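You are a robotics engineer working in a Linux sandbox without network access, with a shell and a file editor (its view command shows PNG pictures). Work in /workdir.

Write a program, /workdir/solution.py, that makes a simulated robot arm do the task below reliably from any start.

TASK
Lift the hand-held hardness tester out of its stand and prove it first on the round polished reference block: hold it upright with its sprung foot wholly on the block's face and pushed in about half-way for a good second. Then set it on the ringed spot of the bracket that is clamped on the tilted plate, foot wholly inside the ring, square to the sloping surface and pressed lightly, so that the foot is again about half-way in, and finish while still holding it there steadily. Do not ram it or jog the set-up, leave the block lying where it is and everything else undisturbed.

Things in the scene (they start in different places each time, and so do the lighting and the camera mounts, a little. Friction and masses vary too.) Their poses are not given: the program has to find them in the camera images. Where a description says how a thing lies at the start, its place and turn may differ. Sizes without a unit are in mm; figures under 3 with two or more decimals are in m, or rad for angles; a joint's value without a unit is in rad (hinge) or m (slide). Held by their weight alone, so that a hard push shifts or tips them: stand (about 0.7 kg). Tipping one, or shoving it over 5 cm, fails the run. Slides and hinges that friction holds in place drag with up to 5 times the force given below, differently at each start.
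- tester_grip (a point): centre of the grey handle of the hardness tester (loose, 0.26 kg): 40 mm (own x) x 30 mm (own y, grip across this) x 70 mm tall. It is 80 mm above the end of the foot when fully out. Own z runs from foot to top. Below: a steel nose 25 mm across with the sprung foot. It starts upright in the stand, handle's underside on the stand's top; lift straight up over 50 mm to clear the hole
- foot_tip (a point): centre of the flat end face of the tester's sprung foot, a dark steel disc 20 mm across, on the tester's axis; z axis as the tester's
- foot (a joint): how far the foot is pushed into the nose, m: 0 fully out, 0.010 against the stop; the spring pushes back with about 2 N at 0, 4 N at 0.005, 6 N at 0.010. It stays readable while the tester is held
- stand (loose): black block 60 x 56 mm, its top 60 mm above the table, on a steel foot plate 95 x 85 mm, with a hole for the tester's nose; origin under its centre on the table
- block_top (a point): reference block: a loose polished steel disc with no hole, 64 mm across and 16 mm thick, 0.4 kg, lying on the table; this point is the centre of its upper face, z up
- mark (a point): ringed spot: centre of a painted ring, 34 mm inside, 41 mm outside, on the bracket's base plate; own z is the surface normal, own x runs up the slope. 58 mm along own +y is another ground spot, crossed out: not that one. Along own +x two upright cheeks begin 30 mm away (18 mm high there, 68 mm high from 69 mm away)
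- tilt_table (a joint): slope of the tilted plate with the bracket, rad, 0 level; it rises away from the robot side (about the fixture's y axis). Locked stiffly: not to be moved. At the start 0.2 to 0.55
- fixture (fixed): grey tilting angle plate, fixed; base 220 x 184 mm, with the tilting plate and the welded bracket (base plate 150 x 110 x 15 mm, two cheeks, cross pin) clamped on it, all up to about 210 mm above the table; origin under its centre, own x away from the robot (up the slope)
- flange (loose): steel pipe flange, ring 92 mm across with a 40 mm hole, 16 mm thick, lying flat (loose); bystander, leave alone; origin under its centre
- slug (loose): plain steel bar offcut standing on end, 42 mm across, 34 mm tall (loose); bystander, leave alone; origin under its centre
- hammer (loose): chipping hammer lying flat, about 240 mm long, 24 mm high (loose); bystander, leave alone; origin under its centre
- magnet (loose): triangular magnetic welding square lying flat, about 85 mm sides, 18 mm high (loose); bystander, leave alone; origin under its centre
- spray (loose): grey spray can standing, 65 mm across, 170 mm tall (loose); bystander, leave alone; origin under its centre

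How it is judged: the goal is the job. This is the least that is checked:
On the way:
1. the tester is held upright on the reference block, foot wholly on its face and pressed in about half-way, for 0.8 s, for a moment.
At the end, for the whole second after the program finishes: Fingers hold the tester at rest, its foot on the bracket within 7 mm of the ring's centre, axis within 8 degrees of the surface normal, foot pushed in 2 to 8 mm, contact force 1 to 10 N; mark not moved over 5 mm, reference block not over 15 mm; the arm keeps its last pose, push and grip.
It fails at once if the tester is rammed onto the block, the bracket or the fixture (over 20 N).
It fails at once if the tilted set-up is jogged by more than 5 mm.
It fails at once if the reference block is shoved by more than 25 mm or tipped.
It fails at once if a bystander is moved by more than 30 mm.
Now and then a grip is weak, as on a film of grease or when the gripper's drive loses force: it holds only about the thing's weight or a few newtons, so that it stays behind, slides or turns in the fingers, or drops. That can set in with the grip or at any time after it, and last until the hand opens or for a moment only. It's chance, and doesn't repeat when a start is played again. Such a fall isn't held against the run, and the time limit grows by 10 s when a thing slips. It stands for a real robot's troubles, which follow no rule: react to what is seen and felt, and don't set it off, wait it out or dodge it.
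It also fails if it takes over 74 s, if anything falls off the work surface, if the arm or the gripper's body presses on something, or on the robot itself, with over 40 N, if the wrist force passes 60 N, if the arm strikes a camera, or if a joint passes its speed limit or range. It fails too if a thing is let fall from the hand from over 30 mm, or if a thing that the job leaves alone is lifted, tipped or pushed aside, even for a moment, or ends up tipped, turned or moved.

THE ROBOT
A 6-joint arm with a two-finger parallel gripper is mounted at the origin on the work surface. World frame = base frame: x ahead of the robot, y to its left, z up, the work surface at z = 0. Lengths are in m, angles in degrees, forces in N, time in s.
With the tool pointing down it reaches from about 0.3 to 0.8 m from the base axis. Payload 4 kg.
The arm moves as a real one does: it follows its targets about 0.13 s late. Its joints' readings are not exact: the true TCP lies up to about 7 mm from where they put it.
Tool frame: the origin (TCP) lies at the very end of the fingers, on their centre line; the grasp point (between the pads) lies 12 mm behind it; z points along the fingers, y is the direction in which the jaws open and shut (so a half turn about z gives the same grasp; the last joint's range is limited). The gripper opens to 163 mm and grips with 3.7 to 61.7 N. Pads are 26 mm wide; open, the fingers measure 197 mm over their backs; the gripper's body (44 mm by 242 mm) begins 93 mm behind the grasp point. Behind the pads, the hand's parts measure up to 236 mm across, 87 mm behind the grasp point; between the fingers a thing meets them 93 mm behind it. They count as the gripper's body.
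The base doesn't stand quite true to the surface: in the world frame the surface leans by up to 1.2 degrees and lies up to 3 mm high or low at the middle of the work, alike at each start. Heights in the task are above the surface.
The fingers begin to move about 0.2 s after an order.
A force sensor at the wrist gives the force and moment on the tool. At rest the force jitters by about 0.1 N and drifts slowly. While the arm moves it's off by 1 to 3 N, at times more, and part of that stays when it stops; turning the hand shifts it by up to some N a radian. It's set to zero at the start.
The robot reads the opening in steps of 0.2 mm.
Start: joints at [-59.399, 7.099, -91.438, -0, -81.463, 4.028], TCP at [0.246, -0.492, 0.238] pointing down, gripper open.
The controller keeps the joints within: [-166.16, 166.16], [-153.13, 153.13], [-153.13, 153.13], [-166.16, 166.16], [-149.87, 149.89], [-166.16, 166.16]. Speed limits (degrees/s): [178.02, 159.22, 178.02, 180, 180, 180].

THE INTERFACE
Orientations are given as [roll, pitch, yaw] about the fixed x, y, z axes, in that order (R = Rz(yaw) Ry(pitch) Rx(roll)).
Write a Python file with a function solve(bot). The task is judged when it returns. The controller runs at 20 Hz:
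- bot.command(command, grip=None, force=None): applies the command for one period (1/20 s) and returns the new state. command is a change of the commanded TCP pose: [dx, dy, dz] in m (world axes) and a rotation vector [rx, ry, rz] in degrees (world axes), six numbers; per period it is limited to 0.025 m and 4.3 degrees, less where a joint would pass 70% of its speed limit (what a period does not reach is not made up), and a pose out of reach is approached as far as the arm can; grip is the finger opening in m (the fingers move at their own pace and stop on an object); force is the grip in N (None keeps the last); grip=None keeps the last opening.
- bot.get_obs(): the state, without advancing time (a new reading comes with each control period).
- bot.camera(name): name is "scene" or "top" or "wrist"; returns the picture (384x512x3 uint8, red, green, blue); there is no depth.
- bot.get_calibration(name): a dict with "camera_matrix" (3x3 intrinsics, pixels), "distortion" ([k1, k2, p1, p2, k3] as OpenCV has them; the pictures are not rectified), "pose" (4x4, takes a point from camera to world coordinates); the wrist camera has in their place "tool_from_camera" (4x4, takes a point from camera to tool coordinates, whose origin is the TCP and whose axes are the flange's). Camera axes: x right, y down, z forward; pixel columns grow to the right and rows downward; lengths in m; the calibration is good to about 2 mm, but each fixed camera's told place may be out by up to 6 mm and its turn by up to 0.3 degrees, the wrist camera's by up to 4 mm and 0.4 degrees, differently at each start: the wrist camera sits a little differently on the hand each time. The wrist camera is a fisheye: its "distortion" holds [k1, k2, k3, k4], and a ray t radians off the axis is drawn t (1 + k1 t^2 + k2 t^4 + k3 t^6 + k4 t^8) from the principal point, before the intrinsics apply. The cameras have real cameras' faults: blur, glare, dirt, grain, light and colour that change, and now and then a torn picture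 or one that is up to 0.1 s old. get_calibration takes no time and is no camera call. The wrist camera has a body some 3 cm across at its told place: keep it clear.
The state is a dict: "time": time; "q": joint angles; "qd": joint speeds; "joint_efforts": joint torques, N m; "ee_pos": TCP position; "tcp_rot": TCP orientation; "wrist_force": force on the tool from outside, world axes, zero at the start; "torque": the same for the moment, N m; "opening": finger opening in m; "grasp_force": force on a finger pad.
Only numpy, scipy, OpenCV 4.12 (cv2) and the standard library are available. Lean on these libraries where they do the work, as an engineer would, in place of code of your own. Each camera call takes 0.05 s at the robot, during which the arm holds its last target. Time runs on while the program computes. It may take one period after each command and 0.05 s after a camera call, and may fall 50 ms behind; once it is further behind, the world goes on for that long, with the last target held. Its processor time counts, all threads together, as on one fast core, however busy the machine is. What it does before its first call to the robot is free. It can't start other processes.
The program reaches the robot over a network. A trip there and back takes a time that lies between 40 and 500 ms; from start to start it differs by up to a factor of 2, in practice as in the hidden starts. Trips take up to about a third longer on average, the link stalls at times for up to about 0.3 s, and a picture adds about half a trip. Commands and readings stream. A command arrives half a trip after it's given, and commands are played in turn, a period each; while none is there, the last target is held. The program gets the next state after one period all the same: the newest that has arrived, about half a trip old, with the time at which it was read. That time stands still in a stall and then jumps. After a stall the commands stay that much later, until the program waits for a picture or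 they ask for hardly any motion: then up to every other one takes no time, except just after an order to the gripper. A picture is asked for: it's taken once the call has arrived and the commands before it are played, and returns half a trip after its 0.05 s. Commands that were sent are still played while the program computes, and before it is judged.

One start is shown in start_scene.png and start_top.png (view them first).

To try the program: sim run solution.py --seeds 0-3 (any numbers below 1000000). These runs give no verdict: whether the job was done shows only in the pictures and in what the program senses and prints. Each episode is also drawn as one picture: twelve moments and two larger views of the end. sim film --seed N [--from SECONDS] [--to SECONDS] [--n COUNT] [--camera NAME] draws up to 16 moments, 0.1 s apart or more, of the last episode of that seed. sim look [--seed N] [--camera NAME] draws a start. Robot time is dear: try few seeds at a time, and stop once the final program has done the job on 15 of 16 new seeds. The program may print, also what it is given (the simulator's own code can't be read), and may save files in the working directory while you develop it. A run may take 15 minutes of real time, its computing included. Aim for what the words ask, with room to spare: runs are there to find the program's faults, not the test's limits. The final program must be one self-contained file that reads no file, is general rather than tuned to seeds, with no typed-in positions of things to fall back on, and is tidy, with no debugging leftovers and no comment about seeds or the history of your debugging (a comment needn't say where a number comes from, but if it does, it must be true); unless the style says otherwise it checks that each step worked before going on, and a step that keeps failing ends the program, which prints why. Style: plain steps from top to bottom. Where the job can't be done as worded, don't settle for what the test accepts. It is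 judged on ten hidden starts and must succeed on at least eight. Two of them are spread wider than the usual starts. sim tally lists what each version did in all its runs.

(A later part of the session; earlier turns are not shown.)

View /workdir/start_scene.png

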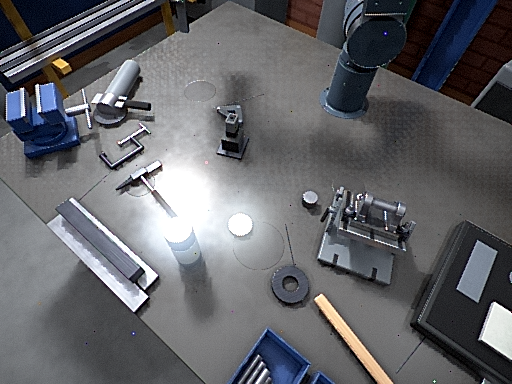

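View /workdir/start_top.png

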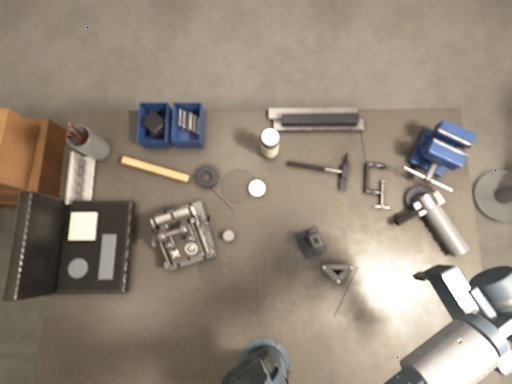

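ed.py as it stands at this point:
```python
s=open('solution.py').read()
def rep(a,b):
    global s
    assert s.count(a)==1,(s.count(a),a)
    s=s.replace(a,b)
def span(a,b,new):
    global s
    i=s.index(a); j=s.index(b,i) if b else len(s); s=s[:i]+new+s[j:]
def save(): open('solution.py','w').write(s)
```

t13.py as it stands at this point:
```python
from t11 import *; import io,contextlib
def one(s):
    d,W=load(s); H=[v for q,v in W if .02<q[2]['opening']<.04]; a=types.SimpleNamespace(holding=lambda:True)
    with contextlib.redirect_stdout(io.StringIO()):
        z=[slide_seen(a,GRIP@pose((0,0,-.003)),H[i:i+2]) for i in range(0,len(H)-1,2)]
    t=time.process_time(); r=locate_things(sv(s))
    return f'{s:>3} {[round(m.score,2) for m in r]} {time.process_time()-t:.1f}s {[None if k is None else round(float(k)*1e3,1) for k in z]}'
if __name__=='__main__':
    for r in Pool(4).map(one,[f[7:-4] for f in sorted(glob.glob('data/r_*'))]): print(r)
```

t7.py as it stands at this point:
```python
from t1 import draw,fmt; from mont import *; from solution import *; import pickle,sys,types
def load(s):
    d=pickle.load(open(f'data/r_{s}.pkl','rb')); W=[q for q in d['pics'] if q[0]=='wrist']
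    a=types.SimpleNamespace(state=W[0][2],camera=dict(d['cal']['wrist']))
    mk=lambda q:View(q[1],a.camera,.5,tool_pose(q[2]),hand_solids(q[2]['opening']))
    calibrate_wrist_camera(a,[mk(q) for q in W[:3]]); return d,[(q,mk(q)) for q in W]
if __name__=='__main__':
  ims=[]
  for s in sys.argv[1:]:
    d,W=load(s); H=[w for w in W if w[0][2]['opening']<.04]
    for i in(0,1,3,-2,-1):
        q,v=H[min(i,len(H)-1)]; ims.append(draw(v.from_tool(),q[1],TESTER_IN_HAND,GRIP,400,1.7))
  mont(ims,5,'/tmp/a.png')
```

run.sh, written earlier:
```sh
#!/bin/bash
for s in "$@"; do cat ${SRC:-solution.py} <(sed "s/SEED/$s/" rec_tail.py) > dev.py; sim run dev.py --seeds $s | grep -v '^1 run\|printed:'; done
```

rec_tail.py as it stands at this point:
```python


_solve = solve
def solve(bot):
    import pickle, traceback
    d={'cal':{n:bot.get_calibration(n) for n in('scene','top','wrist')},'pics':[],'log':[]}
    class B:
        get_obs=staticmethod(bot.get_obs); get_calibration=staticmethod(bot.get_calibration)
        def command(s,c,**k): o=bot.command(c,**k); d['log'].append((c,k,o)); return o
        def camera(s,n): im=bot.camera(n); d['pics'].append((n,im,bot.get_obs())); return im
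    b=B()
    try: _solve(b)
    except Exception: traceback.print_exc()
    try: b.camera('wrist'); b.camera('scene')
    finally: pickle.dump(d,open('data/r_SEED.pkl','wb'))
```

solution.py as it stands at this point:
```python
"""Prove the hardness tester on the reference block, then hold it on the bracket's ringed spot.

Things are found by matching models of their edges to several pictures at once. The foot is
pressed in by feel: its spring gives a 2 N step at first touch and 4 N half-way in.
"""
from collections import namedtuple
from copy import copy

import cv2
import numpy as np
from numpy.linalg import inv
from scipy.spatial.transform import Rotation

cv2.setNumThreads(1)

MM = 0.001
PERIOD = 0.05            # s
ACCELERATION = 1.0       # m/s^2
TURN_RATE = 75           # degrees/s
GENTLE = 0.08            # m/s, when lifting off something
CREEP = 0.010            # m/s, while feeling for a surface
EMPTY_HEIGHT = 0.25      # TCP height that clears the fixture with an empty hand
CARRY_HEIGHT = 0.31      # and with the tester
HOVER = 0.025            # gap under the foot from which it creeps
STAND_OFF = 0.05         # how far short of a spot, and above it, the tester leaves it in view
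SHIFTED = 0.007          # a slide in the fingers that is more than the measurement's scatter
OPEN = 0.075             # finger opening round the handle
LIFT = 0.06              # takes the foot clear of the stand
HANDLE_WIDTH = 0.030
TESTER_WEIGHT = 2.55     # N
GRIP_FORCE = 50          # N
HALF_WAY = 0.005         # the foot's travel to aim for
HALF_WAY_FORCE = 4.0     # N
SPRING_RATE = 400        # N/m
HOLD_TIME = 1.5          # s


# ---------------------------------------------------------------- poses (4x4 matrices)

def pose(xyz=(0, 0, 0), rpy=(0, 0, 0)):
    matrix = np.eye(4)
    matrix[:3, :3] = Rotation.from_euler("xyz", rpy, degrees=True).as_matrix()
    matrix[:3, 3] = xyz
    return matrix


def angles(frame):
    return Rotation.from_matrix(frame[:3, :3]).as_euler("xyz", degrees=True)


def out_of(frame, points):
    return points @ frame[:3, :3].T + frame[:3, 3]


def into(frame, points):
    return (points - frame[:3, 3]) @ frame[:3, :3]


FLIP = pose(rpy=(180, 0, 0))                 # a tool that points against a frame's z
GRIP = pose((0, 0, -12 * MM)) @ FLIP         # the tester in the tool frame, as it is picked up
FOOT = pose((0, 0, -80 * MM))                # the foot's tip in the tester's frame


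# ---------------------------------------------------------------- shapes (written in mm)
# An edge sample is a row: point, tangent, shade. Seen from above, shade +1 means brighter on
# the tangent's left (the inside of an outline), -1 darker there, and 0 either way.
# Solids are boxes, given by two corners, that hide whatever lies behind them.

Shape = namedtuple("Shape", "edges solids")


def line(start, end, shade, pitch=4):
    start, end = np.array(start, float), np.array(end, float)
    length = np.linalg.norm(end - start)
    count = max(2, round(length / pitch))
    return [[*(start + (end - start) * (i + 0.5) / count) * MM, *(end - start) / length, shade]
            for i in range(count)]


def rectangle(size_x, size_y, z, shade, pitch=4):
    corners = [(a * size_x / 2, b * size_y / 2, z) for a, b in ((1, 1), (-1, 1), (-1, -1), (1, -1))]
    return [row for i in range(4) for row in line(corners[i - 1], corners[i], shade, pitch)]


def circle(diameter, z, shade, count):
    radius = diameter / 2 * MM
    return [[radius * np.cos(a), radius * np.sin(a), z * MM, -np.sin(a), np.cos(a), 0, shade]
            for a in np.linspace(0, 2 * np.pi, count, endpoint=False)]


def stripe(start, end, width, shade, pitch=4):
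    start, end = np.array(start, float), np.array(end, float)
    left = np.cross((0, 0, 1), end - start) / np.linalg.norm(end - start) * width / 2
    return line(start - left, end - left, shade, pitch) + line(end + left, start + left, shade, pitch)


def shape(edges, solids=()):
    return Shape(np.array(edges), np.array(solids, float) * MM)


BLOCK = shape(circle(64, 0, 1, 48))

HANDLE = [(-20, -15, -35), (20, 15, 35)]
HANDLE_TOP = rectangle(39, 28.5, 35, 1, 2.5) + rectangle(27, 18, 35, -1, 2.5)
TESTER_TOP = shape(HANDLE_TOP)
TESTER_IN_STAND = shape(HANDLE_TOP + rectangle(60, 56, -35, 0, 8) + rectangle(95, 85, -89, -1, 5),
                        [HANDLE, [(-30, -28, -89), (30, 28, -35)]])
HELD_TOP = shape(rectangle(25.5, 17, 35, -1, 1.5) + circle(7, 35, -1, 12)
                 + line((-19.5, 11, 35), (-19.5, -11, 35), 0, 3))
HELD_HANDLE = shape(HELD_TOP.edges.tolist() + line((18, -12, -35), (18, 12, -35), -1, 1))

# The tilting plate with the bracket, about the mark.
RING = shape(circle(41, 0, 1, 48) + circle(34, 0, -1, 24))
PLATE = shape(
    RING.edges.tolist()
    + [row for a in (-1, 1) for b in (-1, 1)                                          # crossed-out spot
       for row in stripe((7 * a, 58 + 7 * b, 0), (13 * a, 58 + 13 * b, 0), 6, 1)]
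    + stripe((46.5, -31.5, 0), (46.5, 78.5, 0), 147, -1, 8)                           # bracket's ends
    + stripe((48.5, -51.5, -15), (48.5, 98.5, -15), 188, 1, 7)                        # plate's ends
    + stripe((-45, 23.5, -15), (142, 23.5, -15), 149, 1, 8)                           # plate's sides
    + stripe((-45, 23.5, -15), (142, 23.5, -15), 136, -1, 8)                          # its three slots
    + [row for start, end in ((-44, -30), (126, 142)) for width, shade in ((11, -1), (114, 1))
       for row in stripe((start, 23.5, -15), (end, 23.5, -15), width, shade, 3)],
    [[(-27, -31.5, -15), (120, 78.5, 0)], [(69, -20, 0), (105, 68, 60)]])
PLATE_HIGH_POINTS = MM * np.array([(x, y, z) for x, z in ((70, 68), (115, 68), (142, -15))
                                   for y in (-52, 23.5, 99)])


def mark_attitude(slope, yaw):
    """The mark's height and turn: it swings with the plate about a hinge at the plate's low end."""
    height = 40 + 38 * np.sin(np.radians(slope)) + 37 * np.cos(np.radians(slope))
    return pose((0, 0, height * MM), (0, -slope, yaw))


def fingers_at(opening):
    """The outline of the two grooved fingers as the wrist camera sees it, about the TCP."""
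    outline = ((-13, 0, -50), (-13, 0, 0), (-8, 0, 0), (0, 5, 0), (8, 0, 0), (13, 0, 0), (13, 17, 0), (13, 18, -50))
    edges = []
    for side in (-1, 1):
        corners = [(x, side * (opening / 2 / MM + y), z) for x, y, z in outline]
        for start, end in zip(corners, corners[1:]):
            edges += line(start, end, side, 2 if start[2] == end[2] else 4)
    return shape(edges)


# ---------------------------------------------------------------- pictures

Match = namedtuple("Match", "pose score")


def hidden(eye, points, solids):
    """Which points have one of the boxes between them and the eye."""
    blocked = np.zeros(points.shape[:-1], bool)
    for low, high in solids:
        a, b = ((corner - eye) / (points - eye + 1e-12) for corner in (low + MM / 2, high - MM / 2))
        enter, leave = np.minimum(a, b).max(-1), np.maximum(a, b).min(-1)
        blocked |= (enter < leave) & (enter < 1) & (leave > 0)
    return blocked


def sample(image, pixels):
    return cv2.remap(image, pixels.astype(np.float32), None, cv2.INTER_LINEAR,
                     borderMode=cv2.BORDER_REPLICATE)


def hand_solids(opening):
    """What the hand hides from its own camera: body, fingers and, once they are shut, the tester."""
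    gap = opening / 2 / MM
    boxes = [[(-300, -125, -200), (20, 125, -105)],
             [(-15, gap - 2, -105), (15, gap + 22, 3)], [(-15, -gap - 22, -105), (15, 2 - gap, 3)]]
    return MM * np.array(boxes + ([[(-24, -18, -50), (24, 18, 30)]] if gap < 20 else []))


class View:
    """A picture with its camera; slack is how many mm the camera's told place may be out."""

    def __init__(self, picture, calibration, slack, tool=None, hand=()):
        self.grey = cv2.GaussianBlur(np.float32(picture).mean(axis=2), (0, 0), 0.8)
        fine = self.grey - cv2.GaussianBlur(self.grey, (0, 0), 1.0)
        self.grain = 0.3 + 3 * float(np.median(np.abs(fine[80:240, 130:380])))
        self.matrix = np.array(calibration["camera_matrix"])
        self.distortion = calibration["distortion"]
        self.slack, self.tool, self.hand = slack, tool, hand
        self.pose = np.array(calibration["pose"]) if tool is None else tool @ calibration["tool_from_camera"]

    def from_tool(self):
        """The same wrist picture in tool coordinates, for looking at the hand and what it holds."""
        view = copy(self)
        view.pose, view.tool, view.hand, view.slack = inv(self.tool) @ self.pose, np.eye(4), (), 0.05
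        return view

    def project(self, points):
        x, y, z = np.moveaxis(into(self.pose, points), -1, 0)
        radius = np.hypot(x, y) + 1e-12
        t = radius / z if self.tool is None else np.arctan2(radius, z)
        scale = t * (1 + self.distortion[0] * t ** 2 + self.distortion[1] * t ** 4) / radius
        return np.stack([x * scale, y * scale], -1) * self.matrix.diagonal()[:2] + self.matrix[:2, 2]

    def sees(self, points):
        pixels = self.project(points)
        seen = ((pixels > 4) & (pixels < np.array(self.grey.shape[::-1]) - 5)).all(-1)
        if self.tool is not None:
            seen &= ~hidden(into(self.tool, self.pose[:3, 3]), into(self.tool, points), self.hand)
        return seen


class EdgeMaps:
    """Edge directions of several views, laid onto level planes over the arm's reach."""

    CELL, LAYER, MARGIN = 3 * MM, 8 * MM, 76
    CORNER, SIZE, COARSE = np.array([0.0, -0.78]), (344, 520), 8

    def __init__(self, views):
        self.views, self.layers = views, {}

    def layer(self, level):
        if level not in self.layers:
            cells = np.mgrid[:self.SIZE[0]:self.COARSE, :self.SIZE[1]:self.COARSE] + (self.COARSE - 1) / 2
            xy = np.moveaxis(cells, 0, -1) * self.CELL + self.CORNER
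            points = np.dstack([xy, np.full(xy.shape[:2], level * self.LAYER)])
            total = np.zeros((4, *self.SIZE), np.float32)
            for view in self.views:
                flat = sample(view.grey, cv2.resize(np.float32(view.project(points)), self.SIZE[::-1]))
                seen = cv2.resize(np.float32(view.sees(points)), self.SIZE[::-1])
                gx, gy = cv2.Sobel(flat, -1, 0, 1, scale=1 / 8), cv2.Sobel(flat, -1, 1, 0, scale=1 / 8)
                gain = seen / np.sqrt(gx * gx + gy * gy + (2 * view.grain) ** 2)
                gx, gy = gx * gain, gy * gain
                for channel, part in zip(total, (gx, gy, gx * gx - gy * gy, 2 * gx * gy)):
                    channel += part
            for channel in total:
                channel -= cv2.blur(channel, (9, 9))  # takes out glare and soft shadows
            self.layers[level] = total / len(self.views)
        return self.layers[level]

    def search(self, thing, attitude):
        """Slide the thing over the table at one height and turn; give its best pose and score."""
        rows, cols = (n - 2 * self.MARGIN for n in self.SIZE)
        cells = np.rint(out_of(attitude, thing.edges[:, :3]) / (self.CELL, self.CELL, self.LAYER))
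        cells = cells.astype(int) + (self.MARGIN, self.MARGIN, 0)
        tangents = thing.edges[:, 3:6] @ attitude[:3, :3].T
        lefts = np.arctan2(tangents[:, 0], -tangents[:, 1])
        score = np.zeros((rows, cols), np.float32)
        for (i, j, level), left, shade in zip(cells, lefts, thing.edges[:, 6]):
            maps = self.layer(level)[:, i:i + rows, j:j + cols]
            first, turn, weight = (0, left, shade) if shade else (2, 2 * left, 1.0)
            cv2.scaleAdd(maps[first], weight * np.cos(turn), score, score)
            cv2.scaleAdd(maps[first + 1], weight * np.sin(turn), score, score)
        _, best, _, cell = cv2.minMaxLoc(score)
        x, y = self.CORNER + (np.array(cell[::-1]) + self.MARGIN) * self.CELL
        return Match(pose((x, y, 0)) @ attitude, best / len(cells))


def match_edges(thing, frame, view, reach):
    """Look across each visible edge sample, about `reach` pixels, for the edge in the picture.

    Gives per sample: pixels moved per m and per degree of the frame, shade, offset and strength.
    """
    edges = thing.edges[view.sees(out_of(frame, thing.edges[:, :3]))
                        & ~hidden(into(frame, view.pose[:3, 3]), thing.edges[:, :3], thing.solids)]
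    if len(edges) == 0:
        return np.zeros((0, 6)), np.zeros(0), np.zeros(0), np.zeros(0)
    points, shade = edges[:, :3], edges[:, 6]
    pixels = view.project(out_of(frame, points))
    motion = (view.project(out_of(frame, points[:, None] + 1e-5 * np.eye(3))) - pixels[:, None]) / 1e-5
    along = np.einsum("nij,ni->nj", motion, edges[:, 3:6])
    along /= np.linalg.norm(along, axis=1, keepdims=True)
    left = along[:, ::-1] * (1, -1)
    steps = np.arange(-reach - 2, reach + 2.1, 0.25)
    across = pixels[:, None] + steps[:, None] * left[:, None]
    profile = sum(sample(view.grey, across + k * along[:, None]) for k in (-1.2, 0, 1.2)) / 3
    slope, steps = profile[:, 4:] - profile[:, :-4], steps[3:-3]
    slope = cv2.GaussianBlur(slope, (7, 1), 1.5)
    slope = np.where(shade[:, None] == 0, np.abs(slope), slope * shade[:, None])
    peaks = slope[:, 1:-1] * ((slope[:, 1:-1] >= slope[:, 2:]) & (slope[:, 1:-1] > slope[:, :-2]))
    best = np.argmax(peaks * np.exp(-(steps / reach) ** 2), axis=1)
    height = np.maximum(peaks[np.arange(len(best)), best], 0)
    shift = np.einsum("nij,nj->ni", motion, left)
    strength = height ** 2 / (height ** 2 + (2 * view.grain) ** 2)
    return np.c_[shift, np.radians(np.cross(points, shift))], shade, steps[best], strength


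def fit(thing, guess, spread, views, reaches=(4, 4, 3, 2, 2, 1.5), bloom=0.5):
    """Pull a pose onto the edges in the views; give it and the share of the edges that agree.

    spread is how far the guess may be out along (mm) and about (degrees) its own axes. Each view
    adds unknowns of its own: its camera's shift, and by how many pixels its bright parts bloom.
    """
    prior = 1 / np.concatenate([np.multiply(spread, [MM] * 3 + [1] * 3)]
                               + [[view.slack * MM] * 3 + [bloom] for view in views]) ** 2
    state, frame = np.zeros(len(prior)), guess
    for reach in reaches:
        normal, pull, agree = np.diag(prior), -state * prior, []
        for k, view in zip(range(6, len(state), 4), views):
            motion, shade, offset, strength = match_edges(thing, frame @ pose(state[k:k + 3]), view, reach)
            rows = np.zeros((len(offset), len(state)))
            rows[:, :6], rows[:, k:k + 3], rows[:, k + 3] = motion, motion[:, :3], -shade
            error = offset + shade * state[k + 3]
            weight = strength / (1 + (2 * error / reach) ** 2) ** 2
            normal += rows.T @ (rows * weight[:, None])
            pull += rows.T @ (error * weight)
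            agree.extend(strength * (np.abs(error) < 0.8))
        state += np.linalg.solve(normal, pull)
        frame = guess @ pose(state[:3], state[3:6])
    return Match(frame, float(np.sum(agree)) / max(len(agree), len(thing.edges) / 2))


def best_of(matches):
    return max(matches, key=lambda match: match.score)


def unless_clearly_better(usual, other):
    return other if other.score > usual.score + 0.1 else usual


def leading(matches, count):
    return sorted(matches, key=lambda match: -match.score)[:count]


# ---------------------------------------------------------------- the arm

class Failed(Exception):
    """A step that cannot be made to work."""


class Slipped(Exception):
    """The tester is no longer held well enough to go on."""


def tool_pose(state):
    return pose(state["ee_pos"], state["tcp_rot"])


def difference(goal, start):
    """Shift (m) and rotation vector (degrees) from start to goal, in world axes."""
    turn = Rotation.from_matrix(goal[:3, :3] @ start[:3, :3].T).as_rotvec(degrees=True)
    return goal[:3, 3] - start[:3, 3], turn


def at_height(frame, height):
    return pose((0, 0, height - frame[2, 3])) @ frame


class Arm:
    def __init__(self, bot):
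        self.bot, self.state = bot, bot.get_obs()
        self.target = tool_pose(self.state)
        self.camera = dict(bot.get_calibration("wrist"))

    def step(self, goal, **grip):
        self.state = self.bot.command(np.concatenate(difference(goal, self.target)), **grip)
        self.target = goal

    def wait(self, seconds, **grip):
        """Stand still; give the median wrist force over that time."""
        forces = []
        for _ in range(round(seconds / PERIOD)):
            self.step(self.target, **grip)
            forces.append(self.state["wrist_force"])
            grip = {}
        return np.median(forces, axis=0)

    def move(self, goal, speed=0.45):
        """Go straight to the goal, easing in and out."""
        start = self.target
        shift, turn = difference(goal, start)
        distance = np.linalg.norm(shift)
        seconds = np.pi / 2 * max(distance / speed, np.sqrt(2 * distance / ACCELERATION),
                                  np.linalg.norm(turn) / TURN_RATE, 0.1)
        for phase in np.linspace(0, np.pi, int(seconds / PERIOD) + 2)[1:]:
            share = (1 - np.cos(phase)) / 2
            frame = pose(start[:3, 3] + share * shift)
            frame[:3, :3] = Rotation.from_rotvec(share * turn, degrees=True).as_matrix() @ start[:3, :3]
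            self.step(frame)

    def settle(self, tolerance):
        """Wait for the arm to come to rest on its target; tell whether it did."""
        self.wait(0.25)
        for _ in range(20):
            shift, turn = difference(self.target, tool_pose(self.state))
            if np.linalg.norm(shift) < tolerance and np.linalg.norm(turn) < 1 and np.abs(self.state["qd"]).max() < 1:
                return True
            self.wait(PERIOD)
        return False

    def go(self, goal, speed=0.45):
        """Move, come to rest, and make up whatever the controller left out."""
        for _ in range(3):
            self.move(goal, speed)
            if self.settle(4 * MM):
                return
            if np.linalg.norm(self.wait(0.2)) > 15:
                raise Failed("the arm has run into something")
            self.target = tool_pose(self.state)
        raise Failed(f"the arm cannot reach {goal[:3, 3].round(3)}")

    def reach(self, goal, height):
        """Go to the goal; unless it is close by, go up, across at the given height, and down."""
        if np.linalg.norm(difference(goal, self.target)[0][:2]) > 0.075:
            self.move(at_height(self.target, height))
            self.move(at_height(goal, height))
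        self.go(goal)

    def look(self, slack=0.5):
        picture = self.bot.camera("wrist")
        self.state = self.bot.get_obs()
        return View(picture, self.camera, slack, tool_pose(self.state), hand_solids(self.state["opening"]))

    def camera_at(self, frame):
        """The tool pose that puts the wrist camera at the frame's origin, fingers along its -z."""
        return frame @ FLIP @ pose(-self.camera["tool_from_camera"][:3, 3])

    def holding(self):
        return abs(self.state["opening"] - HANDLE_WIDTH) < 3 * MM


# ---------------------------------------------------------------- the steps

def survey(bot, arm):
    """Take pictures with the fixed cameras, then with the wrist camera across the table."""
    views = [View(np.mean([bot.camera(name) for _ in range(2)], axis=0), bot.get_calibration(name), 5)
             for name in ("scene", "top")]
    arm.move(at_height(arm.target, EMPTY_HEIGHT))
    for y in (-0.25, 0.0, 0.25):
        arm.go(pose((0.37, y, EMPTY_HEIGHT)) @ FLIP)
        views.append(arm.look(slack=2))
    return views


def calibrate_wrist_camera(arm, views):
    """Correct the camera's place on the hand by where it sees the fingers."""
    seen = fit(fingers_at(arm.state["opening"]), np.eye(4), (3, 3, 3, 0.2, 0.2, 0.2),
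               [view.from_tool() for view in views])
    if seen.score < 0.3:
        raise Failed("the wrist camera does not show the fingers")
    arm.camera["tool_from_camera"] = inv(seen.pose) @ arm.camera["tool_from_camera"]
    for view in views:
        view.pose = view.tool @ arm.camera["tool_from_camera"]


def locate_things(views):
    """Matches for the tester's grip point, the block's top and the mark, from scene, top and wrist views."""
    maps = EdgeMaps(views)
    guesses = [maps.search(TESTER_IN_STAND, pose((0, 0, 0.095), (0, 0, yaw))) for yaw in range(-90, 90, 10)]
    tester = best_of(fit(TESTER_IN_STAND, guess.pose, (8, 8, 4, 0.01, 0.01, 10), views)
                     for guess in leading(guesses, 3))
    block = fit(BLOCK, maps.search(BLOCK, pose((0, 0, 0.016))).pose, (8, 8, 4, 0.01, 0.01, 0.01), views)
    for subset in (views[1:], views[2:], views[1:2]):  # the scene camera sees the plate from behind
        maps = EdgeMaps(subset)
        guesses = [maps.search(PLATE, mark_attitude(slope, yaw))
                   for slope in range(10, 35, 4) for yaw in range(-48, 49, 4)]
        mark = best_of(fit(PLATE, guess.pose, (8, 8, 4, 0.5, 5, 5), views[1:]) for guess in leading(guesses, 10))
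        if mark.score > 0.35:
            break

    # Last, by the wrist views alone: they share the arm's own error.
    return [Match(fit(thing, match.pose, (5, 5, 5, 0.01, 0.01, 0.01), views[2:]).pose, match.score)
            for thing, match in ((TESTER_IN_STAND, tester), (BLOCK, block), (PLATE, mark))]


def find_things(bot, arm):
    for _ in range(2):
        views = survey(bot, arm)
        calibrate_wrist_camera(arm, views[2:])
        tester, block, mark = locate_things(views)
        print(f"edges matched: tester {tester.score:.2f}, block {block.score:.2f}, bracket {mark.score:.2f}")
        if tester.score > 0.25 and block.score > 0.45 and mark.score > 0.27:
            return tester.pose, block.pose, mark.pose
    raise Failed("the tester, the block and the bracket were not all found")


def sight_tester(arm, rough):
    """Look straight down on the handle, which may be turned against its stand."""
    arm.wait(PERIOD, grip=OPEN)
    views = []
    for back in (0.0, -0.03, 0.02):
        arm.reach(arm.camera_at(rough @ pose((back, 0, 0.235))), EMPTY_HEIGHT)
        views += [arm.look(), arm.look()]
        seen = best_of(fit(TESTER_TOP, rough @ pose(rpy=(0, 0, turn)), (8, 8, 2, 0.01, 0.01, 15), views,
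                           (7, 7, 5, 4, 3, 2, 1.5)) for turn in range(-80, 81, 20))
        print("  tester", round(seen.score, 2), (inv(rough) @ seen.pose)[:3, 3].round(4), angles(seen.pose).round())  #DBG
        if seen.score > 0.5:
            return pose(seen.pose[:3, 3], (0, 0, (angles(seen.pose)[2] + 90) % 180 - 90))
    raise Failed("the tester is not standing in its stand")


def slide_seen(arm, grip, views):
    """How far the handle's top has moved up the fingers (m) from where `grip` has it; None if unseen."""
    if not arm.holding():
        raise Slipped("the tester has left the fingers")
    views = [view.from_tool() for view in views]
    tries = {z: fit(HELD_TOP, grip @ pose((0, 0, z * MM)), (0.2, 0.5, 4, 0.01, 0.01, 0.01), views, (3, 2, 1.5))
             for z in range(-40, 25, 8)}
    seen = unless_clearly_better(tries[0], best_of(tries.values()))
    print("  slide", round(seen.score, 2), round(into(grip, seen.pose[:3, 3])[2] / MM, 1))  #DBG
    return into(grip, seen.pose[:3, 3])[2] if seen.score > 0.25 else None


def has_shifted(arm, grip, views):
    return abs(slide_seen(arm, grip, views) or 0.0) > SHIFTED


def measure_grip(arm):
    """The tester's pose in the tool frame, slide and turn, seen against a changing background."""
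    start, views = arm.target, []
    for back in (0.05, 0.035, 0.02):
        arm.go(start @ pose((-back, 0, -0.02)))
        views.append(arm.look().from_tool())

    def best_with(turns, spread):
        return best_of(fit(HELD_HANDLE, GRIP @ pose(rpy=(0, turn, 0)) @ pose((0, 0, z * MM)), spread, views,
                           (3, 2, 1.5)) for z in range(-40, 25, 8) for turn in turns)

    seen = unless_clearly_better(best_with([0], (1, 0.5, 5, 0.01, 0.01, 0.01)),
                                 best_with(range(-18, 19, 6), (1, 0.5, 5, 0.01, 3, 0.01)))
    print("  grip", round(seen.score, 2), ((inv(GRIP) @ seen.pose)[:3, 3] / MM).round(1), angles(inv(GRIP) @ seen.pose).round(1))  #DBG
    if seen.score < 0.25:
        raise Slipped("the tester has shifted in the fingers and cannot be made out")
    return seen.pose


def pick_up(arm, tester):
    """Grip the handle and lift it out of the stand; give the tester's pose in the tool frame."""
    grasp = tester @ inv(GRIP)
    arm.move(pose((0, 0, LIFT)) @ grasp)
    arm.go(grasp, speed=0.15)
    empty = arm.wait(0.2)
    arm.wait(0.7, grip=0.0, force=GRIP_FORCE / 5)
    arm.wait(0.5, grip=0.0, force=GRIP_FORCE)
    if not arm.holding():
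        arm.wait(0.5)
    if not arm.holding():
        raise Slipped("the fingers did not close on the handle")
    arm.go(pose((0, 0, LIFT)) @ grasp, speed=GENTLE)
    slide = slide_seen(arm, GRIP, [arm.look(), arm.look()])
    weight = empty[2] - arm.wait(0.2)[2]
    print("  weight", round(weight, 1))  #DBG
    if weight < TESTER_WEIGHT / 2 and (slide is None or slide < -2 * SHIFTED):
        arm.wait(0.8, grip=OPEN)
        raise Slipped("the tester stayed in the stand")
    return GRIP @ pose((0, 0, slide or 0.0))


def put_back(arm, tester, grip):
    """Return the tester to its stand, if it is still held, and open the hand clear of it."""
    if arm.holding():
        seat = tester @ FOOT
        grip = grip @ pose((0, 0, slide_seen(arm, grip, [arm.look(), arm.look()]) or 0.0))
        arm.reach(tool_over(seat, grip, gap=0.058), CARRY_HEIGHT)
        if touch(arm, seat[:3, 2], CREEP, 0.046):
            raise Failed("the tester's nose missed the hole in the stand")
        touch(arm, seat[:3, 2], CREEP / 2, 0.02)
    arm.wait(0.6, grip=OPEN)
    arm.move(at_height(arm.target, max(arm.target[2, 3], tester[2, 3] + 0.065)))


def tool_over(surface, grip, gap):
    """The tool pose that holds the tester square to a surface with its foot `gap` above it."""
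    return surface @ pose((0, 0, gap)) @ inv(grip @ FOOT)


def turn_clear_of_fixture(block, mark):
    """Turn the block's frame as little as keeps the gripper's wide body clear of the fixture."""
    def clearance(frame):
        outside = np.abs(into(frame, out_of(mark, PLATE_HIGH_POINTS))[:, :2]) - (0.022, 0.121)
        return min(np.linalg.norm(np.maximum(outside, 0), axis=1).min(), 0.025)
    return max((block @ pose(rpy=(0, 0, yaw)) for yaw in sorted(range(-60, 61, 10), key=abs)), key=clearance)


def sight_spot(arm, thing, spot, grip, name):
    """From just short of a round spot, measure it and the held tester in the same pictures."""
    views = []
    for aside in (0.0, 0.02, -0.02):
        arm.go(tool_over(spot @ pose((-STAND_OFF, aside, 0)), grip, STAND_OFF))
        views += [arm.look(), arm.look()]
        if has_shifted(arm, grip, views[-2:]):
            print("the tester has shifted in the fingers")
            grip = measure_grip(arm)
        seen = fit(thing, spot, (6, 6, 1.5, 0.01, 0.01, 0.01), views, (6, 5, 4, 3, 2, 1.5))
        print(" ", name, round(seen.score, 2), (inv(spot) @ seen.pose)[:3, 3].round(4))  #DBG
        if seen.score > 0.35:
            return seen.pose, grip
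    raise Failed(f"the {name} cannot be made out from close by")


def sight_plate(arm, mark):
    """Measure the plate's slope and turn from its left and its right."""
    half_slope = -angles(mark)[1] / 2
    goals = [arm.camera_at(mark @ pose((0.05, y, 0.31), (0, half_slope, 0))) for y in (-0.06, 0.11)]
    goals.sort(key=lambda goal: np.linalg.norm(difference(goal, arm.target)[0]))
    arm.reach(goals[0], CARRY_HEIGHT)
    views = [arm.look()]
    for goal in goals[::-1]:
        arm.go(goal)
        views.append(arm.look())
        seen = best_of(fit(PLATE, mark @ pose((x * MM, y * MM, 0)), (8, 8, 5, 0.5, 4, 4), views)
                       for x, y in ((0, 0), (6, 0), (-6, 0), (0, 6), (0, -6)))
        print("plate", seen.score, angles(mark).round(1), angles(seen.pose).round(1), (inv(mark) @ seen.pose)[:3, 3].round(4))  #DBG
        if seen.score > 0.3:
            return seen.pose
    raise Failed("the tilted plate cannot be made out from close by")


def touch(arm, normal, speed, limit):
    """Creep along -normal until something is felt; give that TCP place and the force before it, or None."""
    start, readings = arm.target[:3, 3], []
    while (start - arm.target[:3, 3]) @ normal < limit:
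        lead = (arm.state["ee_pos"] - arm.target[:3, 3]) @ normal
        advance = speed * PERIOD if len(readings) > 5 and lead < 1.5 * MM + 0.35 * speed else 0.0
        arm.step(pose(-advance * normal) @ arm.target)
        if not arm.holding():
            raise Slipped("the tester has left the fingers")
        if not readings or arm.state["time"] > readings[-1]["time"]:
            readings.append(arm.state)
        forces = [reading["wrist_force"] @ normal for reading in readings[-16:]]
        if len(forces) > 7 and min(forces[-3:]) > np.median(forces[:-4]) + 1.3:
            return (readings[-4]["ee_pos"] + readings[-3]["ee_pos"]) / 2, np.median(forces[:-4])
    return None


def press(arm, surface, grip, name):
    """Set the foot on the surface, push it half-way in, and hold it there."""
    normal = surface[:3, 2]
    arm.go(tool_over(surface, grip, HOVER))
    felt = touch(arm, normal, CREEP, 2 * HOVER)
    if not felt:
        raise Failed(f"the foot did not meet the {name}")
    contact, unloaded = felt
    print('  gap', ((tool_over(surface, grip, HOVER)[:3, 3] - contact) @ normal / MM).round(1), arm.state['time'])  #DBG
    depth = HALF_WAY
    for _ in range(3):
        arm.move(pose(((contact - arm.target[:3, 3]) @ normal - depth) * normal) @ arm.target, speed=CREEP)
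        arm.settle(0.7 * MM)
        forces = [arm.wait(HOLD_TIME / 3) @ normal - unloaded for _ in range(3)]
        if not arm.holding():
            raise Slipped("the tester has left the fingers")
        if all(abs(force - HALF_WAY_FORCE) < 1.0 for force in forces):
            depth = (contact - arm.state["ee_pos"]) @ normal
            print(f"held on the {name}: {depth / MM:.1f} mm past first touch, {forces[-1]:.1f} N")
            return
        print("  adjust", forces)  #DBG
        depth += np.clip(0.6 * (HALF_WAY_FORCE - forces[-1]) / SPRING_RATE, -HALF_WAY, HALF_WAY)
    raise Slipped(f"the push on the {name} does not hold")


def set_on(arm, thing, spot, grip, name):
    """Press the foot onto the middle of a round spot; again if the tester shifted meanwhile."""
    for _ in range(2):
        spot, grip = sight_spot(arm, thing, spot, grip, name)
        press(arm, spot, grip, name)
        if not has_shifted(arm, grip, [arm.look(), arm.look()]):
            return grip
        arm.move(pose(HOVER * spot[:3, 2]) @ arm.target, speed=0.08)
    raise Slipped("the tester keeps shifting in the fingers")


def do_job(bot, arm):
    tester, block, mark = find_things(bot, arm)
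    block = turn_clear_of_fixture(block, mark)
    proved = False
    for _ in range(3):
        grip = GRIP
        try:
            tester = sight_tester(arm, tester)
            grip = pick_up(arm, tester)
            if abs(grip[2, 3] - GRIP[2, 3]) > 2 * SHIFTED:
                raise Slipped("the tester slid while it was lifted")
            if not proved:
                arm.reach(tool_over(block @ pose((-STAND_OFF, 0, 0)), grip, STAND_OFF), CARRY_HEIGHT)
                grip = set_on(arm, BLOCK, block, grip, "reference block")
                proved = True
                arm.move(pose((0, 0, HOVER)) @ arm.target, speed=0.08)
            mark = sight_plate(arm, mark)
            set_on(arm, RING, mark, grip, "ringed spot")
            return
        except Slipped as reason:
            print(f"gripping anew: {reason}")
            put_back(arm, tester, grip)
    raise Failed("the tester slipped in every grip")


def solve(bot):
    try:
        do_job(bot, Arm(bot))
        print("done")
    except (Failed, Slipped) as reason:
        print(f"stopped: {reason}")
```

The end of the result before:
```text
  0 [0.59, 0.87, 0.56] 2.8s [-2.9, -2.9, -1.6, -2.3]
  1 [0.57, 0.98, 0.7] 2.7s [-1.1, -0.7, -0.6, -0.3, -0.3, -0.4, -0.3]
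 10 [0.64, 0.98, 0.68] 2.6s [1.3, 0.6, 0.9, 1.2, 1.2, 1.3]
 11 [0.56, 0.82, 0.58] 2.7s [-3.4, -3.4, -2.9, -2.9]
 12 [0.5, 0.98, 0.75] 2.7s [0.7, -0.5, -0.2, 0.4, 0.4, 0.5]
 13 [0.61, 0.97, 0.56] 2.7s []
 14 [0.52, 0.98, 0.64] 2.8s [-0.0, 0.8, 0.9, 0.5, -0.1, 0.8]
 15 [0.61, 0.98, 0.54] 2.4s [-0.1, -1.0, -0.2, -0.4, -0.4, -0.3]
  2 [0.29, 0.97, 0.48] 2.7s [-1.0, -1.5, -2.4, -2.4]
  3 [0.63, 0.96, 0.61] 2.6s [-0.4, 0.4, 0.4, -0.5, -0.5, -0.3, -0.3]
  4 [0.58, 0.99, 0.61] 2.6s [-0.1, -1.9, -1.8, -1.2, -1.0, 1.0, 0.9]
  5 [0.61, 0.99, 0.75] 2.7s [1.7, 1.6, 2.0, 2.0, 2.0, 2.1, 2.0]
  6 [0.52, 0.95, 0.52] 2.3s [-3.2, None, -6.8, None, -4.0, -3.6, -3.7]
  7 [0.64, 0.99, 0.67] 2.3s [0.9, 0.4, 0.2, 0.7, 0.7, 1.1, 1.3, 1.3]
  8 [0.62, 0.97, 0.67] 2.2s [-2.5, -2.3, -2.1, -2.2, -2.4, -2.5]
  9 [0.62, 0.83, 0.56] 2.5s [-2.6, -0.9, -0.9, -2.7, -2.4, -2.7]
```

```bash
cd /workdir; python3 - <<'E'
from ed import *
rep(''' 10), views)
                     for guess in leading(guesses, 3))''',''' 10), views) for guess in guesses)''')
s2=open('rec_tail.py').read()
s2=s2.replace("        def command(s,c,**k): o=",'''        n=None; used=False
        def command(s,c,**k):
            if FAULT and not s.used:
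                if s.n is None and k.get('grip')==0: s.n=0
                if s.n is not None:
                    s.n+=1
                    if FAULT in(1,2) and k.get('grip')==0: k=dict(k,grip=.0315)
                    if (FAULT==1 and s.n==45) or (FAULT==2 and s.n==33): k=dict(grip=0,force=50); s.used=True
                    if FAULT==3 and s.n==400: k=dict(grip=.0301,force=3.7)
                    if FAULT==3 and s.n==401: k=dict(grip=0,force=50); s.used=True
            return s.send(c,**k)
        def send(s,c,**k): o=''')
open('rec_tail.py','w').write(s2)
save()
E
sed -i 's|"s/SEED/$s/"|"s/SEED/$s/;s/FAULT/(${F:-0}+0)/g"|' run.sh
OMP_NUM_THREADS=1 OPENBLAS_NUM_THREADS=1 python3 t13.py | cut -c1-30 | paste - - - -
f(){ grep -v drawn | cut -c1-130 | sed 's/(forces.*limit)//'; }
F=1 ./run.sh 16 | f; F=2 ./run.sh 17 | f; F=3 ./run.sh 18 | f
```

```text
  0 [0.59, 0.87, 0.56] 3.0s [-	  1 [0.61, 0.98, 0.7] 3.1s [-1	 10 [0.64, 0.98, 0.68] 2.9s [1	 11 [0.56, 0.82, 0.58] 3.2s [-
 12 [0.63, 0.98, 0.75] 2.9s [0	 13 [0.61, 0.97, 0.56] 2.6s []	 14 [0.52, 0.98, 0.64] 2.8s [-	 15 [0.61, 0.98, 0.54] 2.8s [-
  2 [0.48, 0.97, 0.48] 2.9s [-	  3 [0.63, 0.96, 0.61] 2.9s [-	  4 [0.58, 0.99, 0.61] 2.7s [-	  5 [0.62, 0.99, 0.75] 2.7s [1
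  6 [0.52, 0.95, 0.52] 2.8s [-	  7 [0.64, 0.99, 0.67] 2.9s [0	  8 [0.62, 0.97, 0.67] 2.8s [-	  9 [0.62, 0.83, 0.56] 2.8s [-
seed 16: ran (49.59 s, 3.13 s of it while the program computed)
  peaks : {'wrist_N': 4.55, 'joint_speed': 0.34}
    edges matched: tester 0.62, block 0.99, bracket 0.64
      tester 0.97 [ 0.002   0.0036 -0.0024] [-0.  0. -4.]
    gripping anew: the tester has left the fingers
      tester 0.99 [-0.0001 -0.0006 -0.0015] [-0.  0. -4.]
      slide 0.72 -2.2
      weight 3.1
      slide 0.8 -0.8
      reference block 1.0 [ 0.0007  0.0008 -0.0001]
      gap 25.2 31.8
    held on the reference block: 4.7 mm past first touch, 4.0 N
      slide 0.84 -0.9
    plate 0.7142971148564458 [ -1.2 -23.9   8.6] [ -0.6 -23.9   8.7] [ 0.0021  0.0006 -0.0017]
      slide 0.46 -2.2
      ringed spot 0.97 [ 0.0009 -0.0003 -0.0002]
      gap 25.1 45.55
    held on the ringed spot: 5.0 mm past first touch, 4.0 N
      slide 0.4 -2.2
    done
seed 17: ran (62.82 s, 2.93 s of it while the program computed)
  peaks : {'wrist_N': 3.94, 'joint_speed': 0.38}
    edges matched: tester 0.68, block 0.99, bracket 0.71
      tester 0.93 [ 0.007  -0.0071 -0.0031] [ 0.  0. 12.]
      slide 0.7 -30.3
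      weight 3.0
    gripping anew: the tester slid while it was lifted
      slide 0.7 0.1
      tester 0.95 [-0.     -0.0003 -0.0023] [ 0. -0. 12.]
      slide 0.67 -3.9
      weight 2.7
      slide 0.74 -0.7
      reference block 1.0 [0.0004 0.0003 0.0002]
      gap 27.5 44.825
    held on the reference block: 4.7 mm past first touch, 4.1 N
      slide 0.79 -0.7
    plate 0.7784025545485703 [ -0.2 -21.9  -5.8] [ -0.2 -21.4  -5.9] [-0.0009 -0.0004  0.0009]
      slide 0.44 -1.2
      ringed spot 0.96 [ 0.0003 -0.0003  0.0006]
      gap 26.5 58.7667
    held on the ringed spot: 4.8 mm past first touch, 4.2 N
      slide 0.43 -1.4
    done
seed 18: ran (44.16 s, 2.52 s of it while the program computed)
  peaks : {'wrist_N': 4.89, 'joint_speed': 0.41}
    edges matched: tester 0.66, block 0.99, bracket 0.56
      tester 0.94 [ 0.0049 -0.0058 -0.0024] [ 0.  0. -4.]
      slide 0.58 -6.2
      weight 3.2
      slide 0.45 -0.6
      reference block 1.0 [-0.      0.0014 -0.0003]
      gap 27.7 26.1417
    held on the reference block: 4.7 mm past first touch, 3.9 N
      slide 0.58 -0.4
    plate 0.7170086725065934 [  0.5 -22.5 -16.8] [  0.4 -24.  -17.3] [-0.0032  0.0005 -0.    ]
      slide 0.6 0.2
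      ringed spot 0.97 [-0.0006 -0.0003 -0.0003]
      gap 27.3 40.1417
    held on the ringed spot: 4.8 mm past first touch, 3.8 N
      slide 0.64 0.2
    done
```

```bash
cd /workdir; python3 - <<'E'
from ed import *
span("        arm.reach(tool_over(seat, grip, gap=0.058)","            raise Failed(\"the tester's nose",'''        offset = into(seat, (arm.target @ grip @ FOOT)[:3, 3])
        gap = offset[2]
        if np.linalg.norm(offset[:2]) > 2 * MM:
            gap = LIFT
            arm.move(arm.target @ pose((0, 0, -HOVER)), speed=GENTLE)
            arm.reach(tool_over(seat, grip, 2 * LIFT), CARRY_HEIGHT)
            grip = measure_grip(arm)
            arm.go(tool_over(seat, grip, gap))
        if touch(arm, seat[:3, 2], CREEP, gap - 0.010):
''')
s_=None
import ed
ed.s=ed.s.replace("speed=0.08)","speed=GENTLE)").replace("        grip = grip @ pose((0, 0, slide_seen(arm, grip, [arm.look(), arm.look()]) or 0.0))\n","")
save()
E
sed -i 's/grip=.0301,force=3.7/grip=.0305,force=20/' rec_tail.py
f(){ grep -v drawn | cut -c1-130 | sed 's/(forces.*limit)//'; }
F=2 ./run.sh 19 | f; F=3 ./run.sh 20 | f
```

```text
seed 19: ran (64.63 s, 3.12 s of it while the program computed)
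  peaks : {'wrist_N': 9.63, 'joint_speed': 0.34}
    edges matched: tester 0.53, block 0.99, bracket 0.68
      tester 0.87 [ 0.006  -0.0029 -0.0024] [ 0.  0. -5.]
      slide 0.35 -26.0
      weight 2.9
    gripping anew: the tester slid while it was lifted
      tester 0.88 [ 0.0004 -0.0007 -0.0018] [ 0.  0. -6.]
    gripping anew: the tester has left the fingers
      tester 0.9 [-0.0011  0.0005 -0.0016] [-0. -0. -5.]
      slide 0.34 -3.3
      weight 3.3
      slide 0.52 1.1
      reference block 0.99 [-0.002  -0.0004 -0.0001]
      gap 30.4 47.375
    held on the reference block: 4.7 mm past first touch, 4.4 N
      slide 0.55 0.9
    plate 0.7185636007878426 [  0.5 -22.2 -17.9] [  0.5 -22.4 -18.1] [-0.0012 -0.0004 -0.0008]
      slide 0.49 1.3
      ringed spot 0.94 [ 0.0007 -0.     -0.0002]
      gap 27.5 60.7
    held on the ringed spot: 4.8 mm past first touch, 3.6 N
      slide 0.45 0.9
    done
seed 20: ran (55.38 s, 3.38 s of it while the program computed)
  peaks : {'wrist_N': 5.48, 'joint_speed': 0.51}
    edges matched: tester 0.56, block 0.99, bracket 0.66
      tester 0.91 [-0.0011 -0.0041 -0.0016] [ 0. -0. 41.]
      slide 0.17 -3.3
      weight 3.4
      slide 0.73 -3.8
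      reference block 1.0 [0.001  0.0003 0.0002]
      gap 22.6 26.8583
    held on the reference block: 4.7 mm past first touch, 4.2 N
      slide 0.72 -4.0
    plate 0.6983340847219068 [ 0.9 -8.4  1. ] [ 0.9 -9.1  0.5] [-0.0004  0.0002 -0.0019]
      slide 0.68 -3.0
      ringed spot 0.97 [ 0.0003 -0.0006  0.0002]
      gap 16.7 39.9333
    held on the ringed spot: 4.8 mm past first touch, 4.1 N
      slide 0.76 -7.5
      slide 0.74 -7.5
    the tester has shifted in the fingers
      grip 0.79 [-0.6  0.1 -8.3] [0. 0. 0.]
      ringed spot 0.97 [-0.0002 -0.0002  0.0003]
      gap 25.1 51.3
    held on the ringed spot: 4.8 mm past first touch, 4.2 N
      slide 0.74 -0.3
    done
```

```bash
cd /workdir; cat > t14.py <<'E'
from t7 import *; import glob
A=[];B=[]
for f in sorted(glob.glob('data/r_*')):
    s=f[7:-4]; d,W=load(s); L=d['log']; g=[l[2] for l in L if l[1].get('force')==GRIP_FORCE]
    if not g: continue
    G=tool_pose(g[0])@GRIP; V=[v for q,v in W[:5]]
    for v in V[:3]: v.slack=1.5
    m=best_of(fit(TESTER_IN_STAND,G@pose(rpy=(0,0,y)),(5,5,8,4,4,8),V) for y in(-8,0,8)); A.append(np.r_[m.pose[:3,3],np.degrees(m.pose[:2,2])])
A=np.array(A); print('axis lean x,y',A[:,3:].mean(0),A[:,3:].std(0)); c=np.linalg.lstsq(np.c_[A[:,:2],A[:,0]*0+1],A[:,2],rcond=None)[0]; print('plane',np.degrees(c[:2]),c[2])
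E
python3 t14.py
cp solution.py spin.py; cat >> spin.py <<'E'

def do_job(bot, arm):
    tester, block, mark = find_things(bot, arm)
    grip = pick_up(arm, sight_tester(arm, tester))
    arm.move(at_height(arm.target, .35))
    for yaw in (-72, 18, 108):
        arm.go(pose((.62, .125, .50), (0, 0, yaw)) @ FLIP)
        bot.camera('scene'); bot.camera('scene')
E
SRC=spin.py ./run.sh 22 | cut -c1-120; mv data/r_22.pkl data/spin.pkl
cat > t15.py <<'E'
from t7 import *
d=pickle.load(open('data/spin.pkl','rb')); P=[q for q in d['pics'] if q[0]=='scene'][2:8]; ims=[]
for a,b in zip(P[::2],P[1::2]):
    I=a[1]/2+b[1]/2; v=View(I,d['cal']['scene'],.01); G=tool_pose(a[2])@GRIP
    ims.append(draw(v,I,shape(circle(20,-80,0,16)+circle(25,-68,0,16)+rectangle(40,30,-35,0)),G,660,1.8))
mont(ims,3,'/tmp/a.png')
E
python3 t15.py
```

View /tmp/a.png

```text
axis lean x,y [1.15785965 0.19982009] [0.85299645 0.89290711]
plane [-2.01368915  0.17304822] 0.11046834951834553
seed 22: ran (29.42 s, 2.98 s of it while the program computed)
  peaks (forces smoothed over 0.04 s; joint_speed as a share of its limit): {'wrist_N': 4.85, 'joint_speed': 0.41}
    edges matched: tester 0.63, block 1.00, bracket 0.65
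      tester 0.93 [ 0.0063  0.0045 -0.0016] [-0.  0. 48.]
      slide 0.71 -5.0
      weight 3.7
    done
seed 22 drawn, picture: /workdir/pics/film_34_22.png
```

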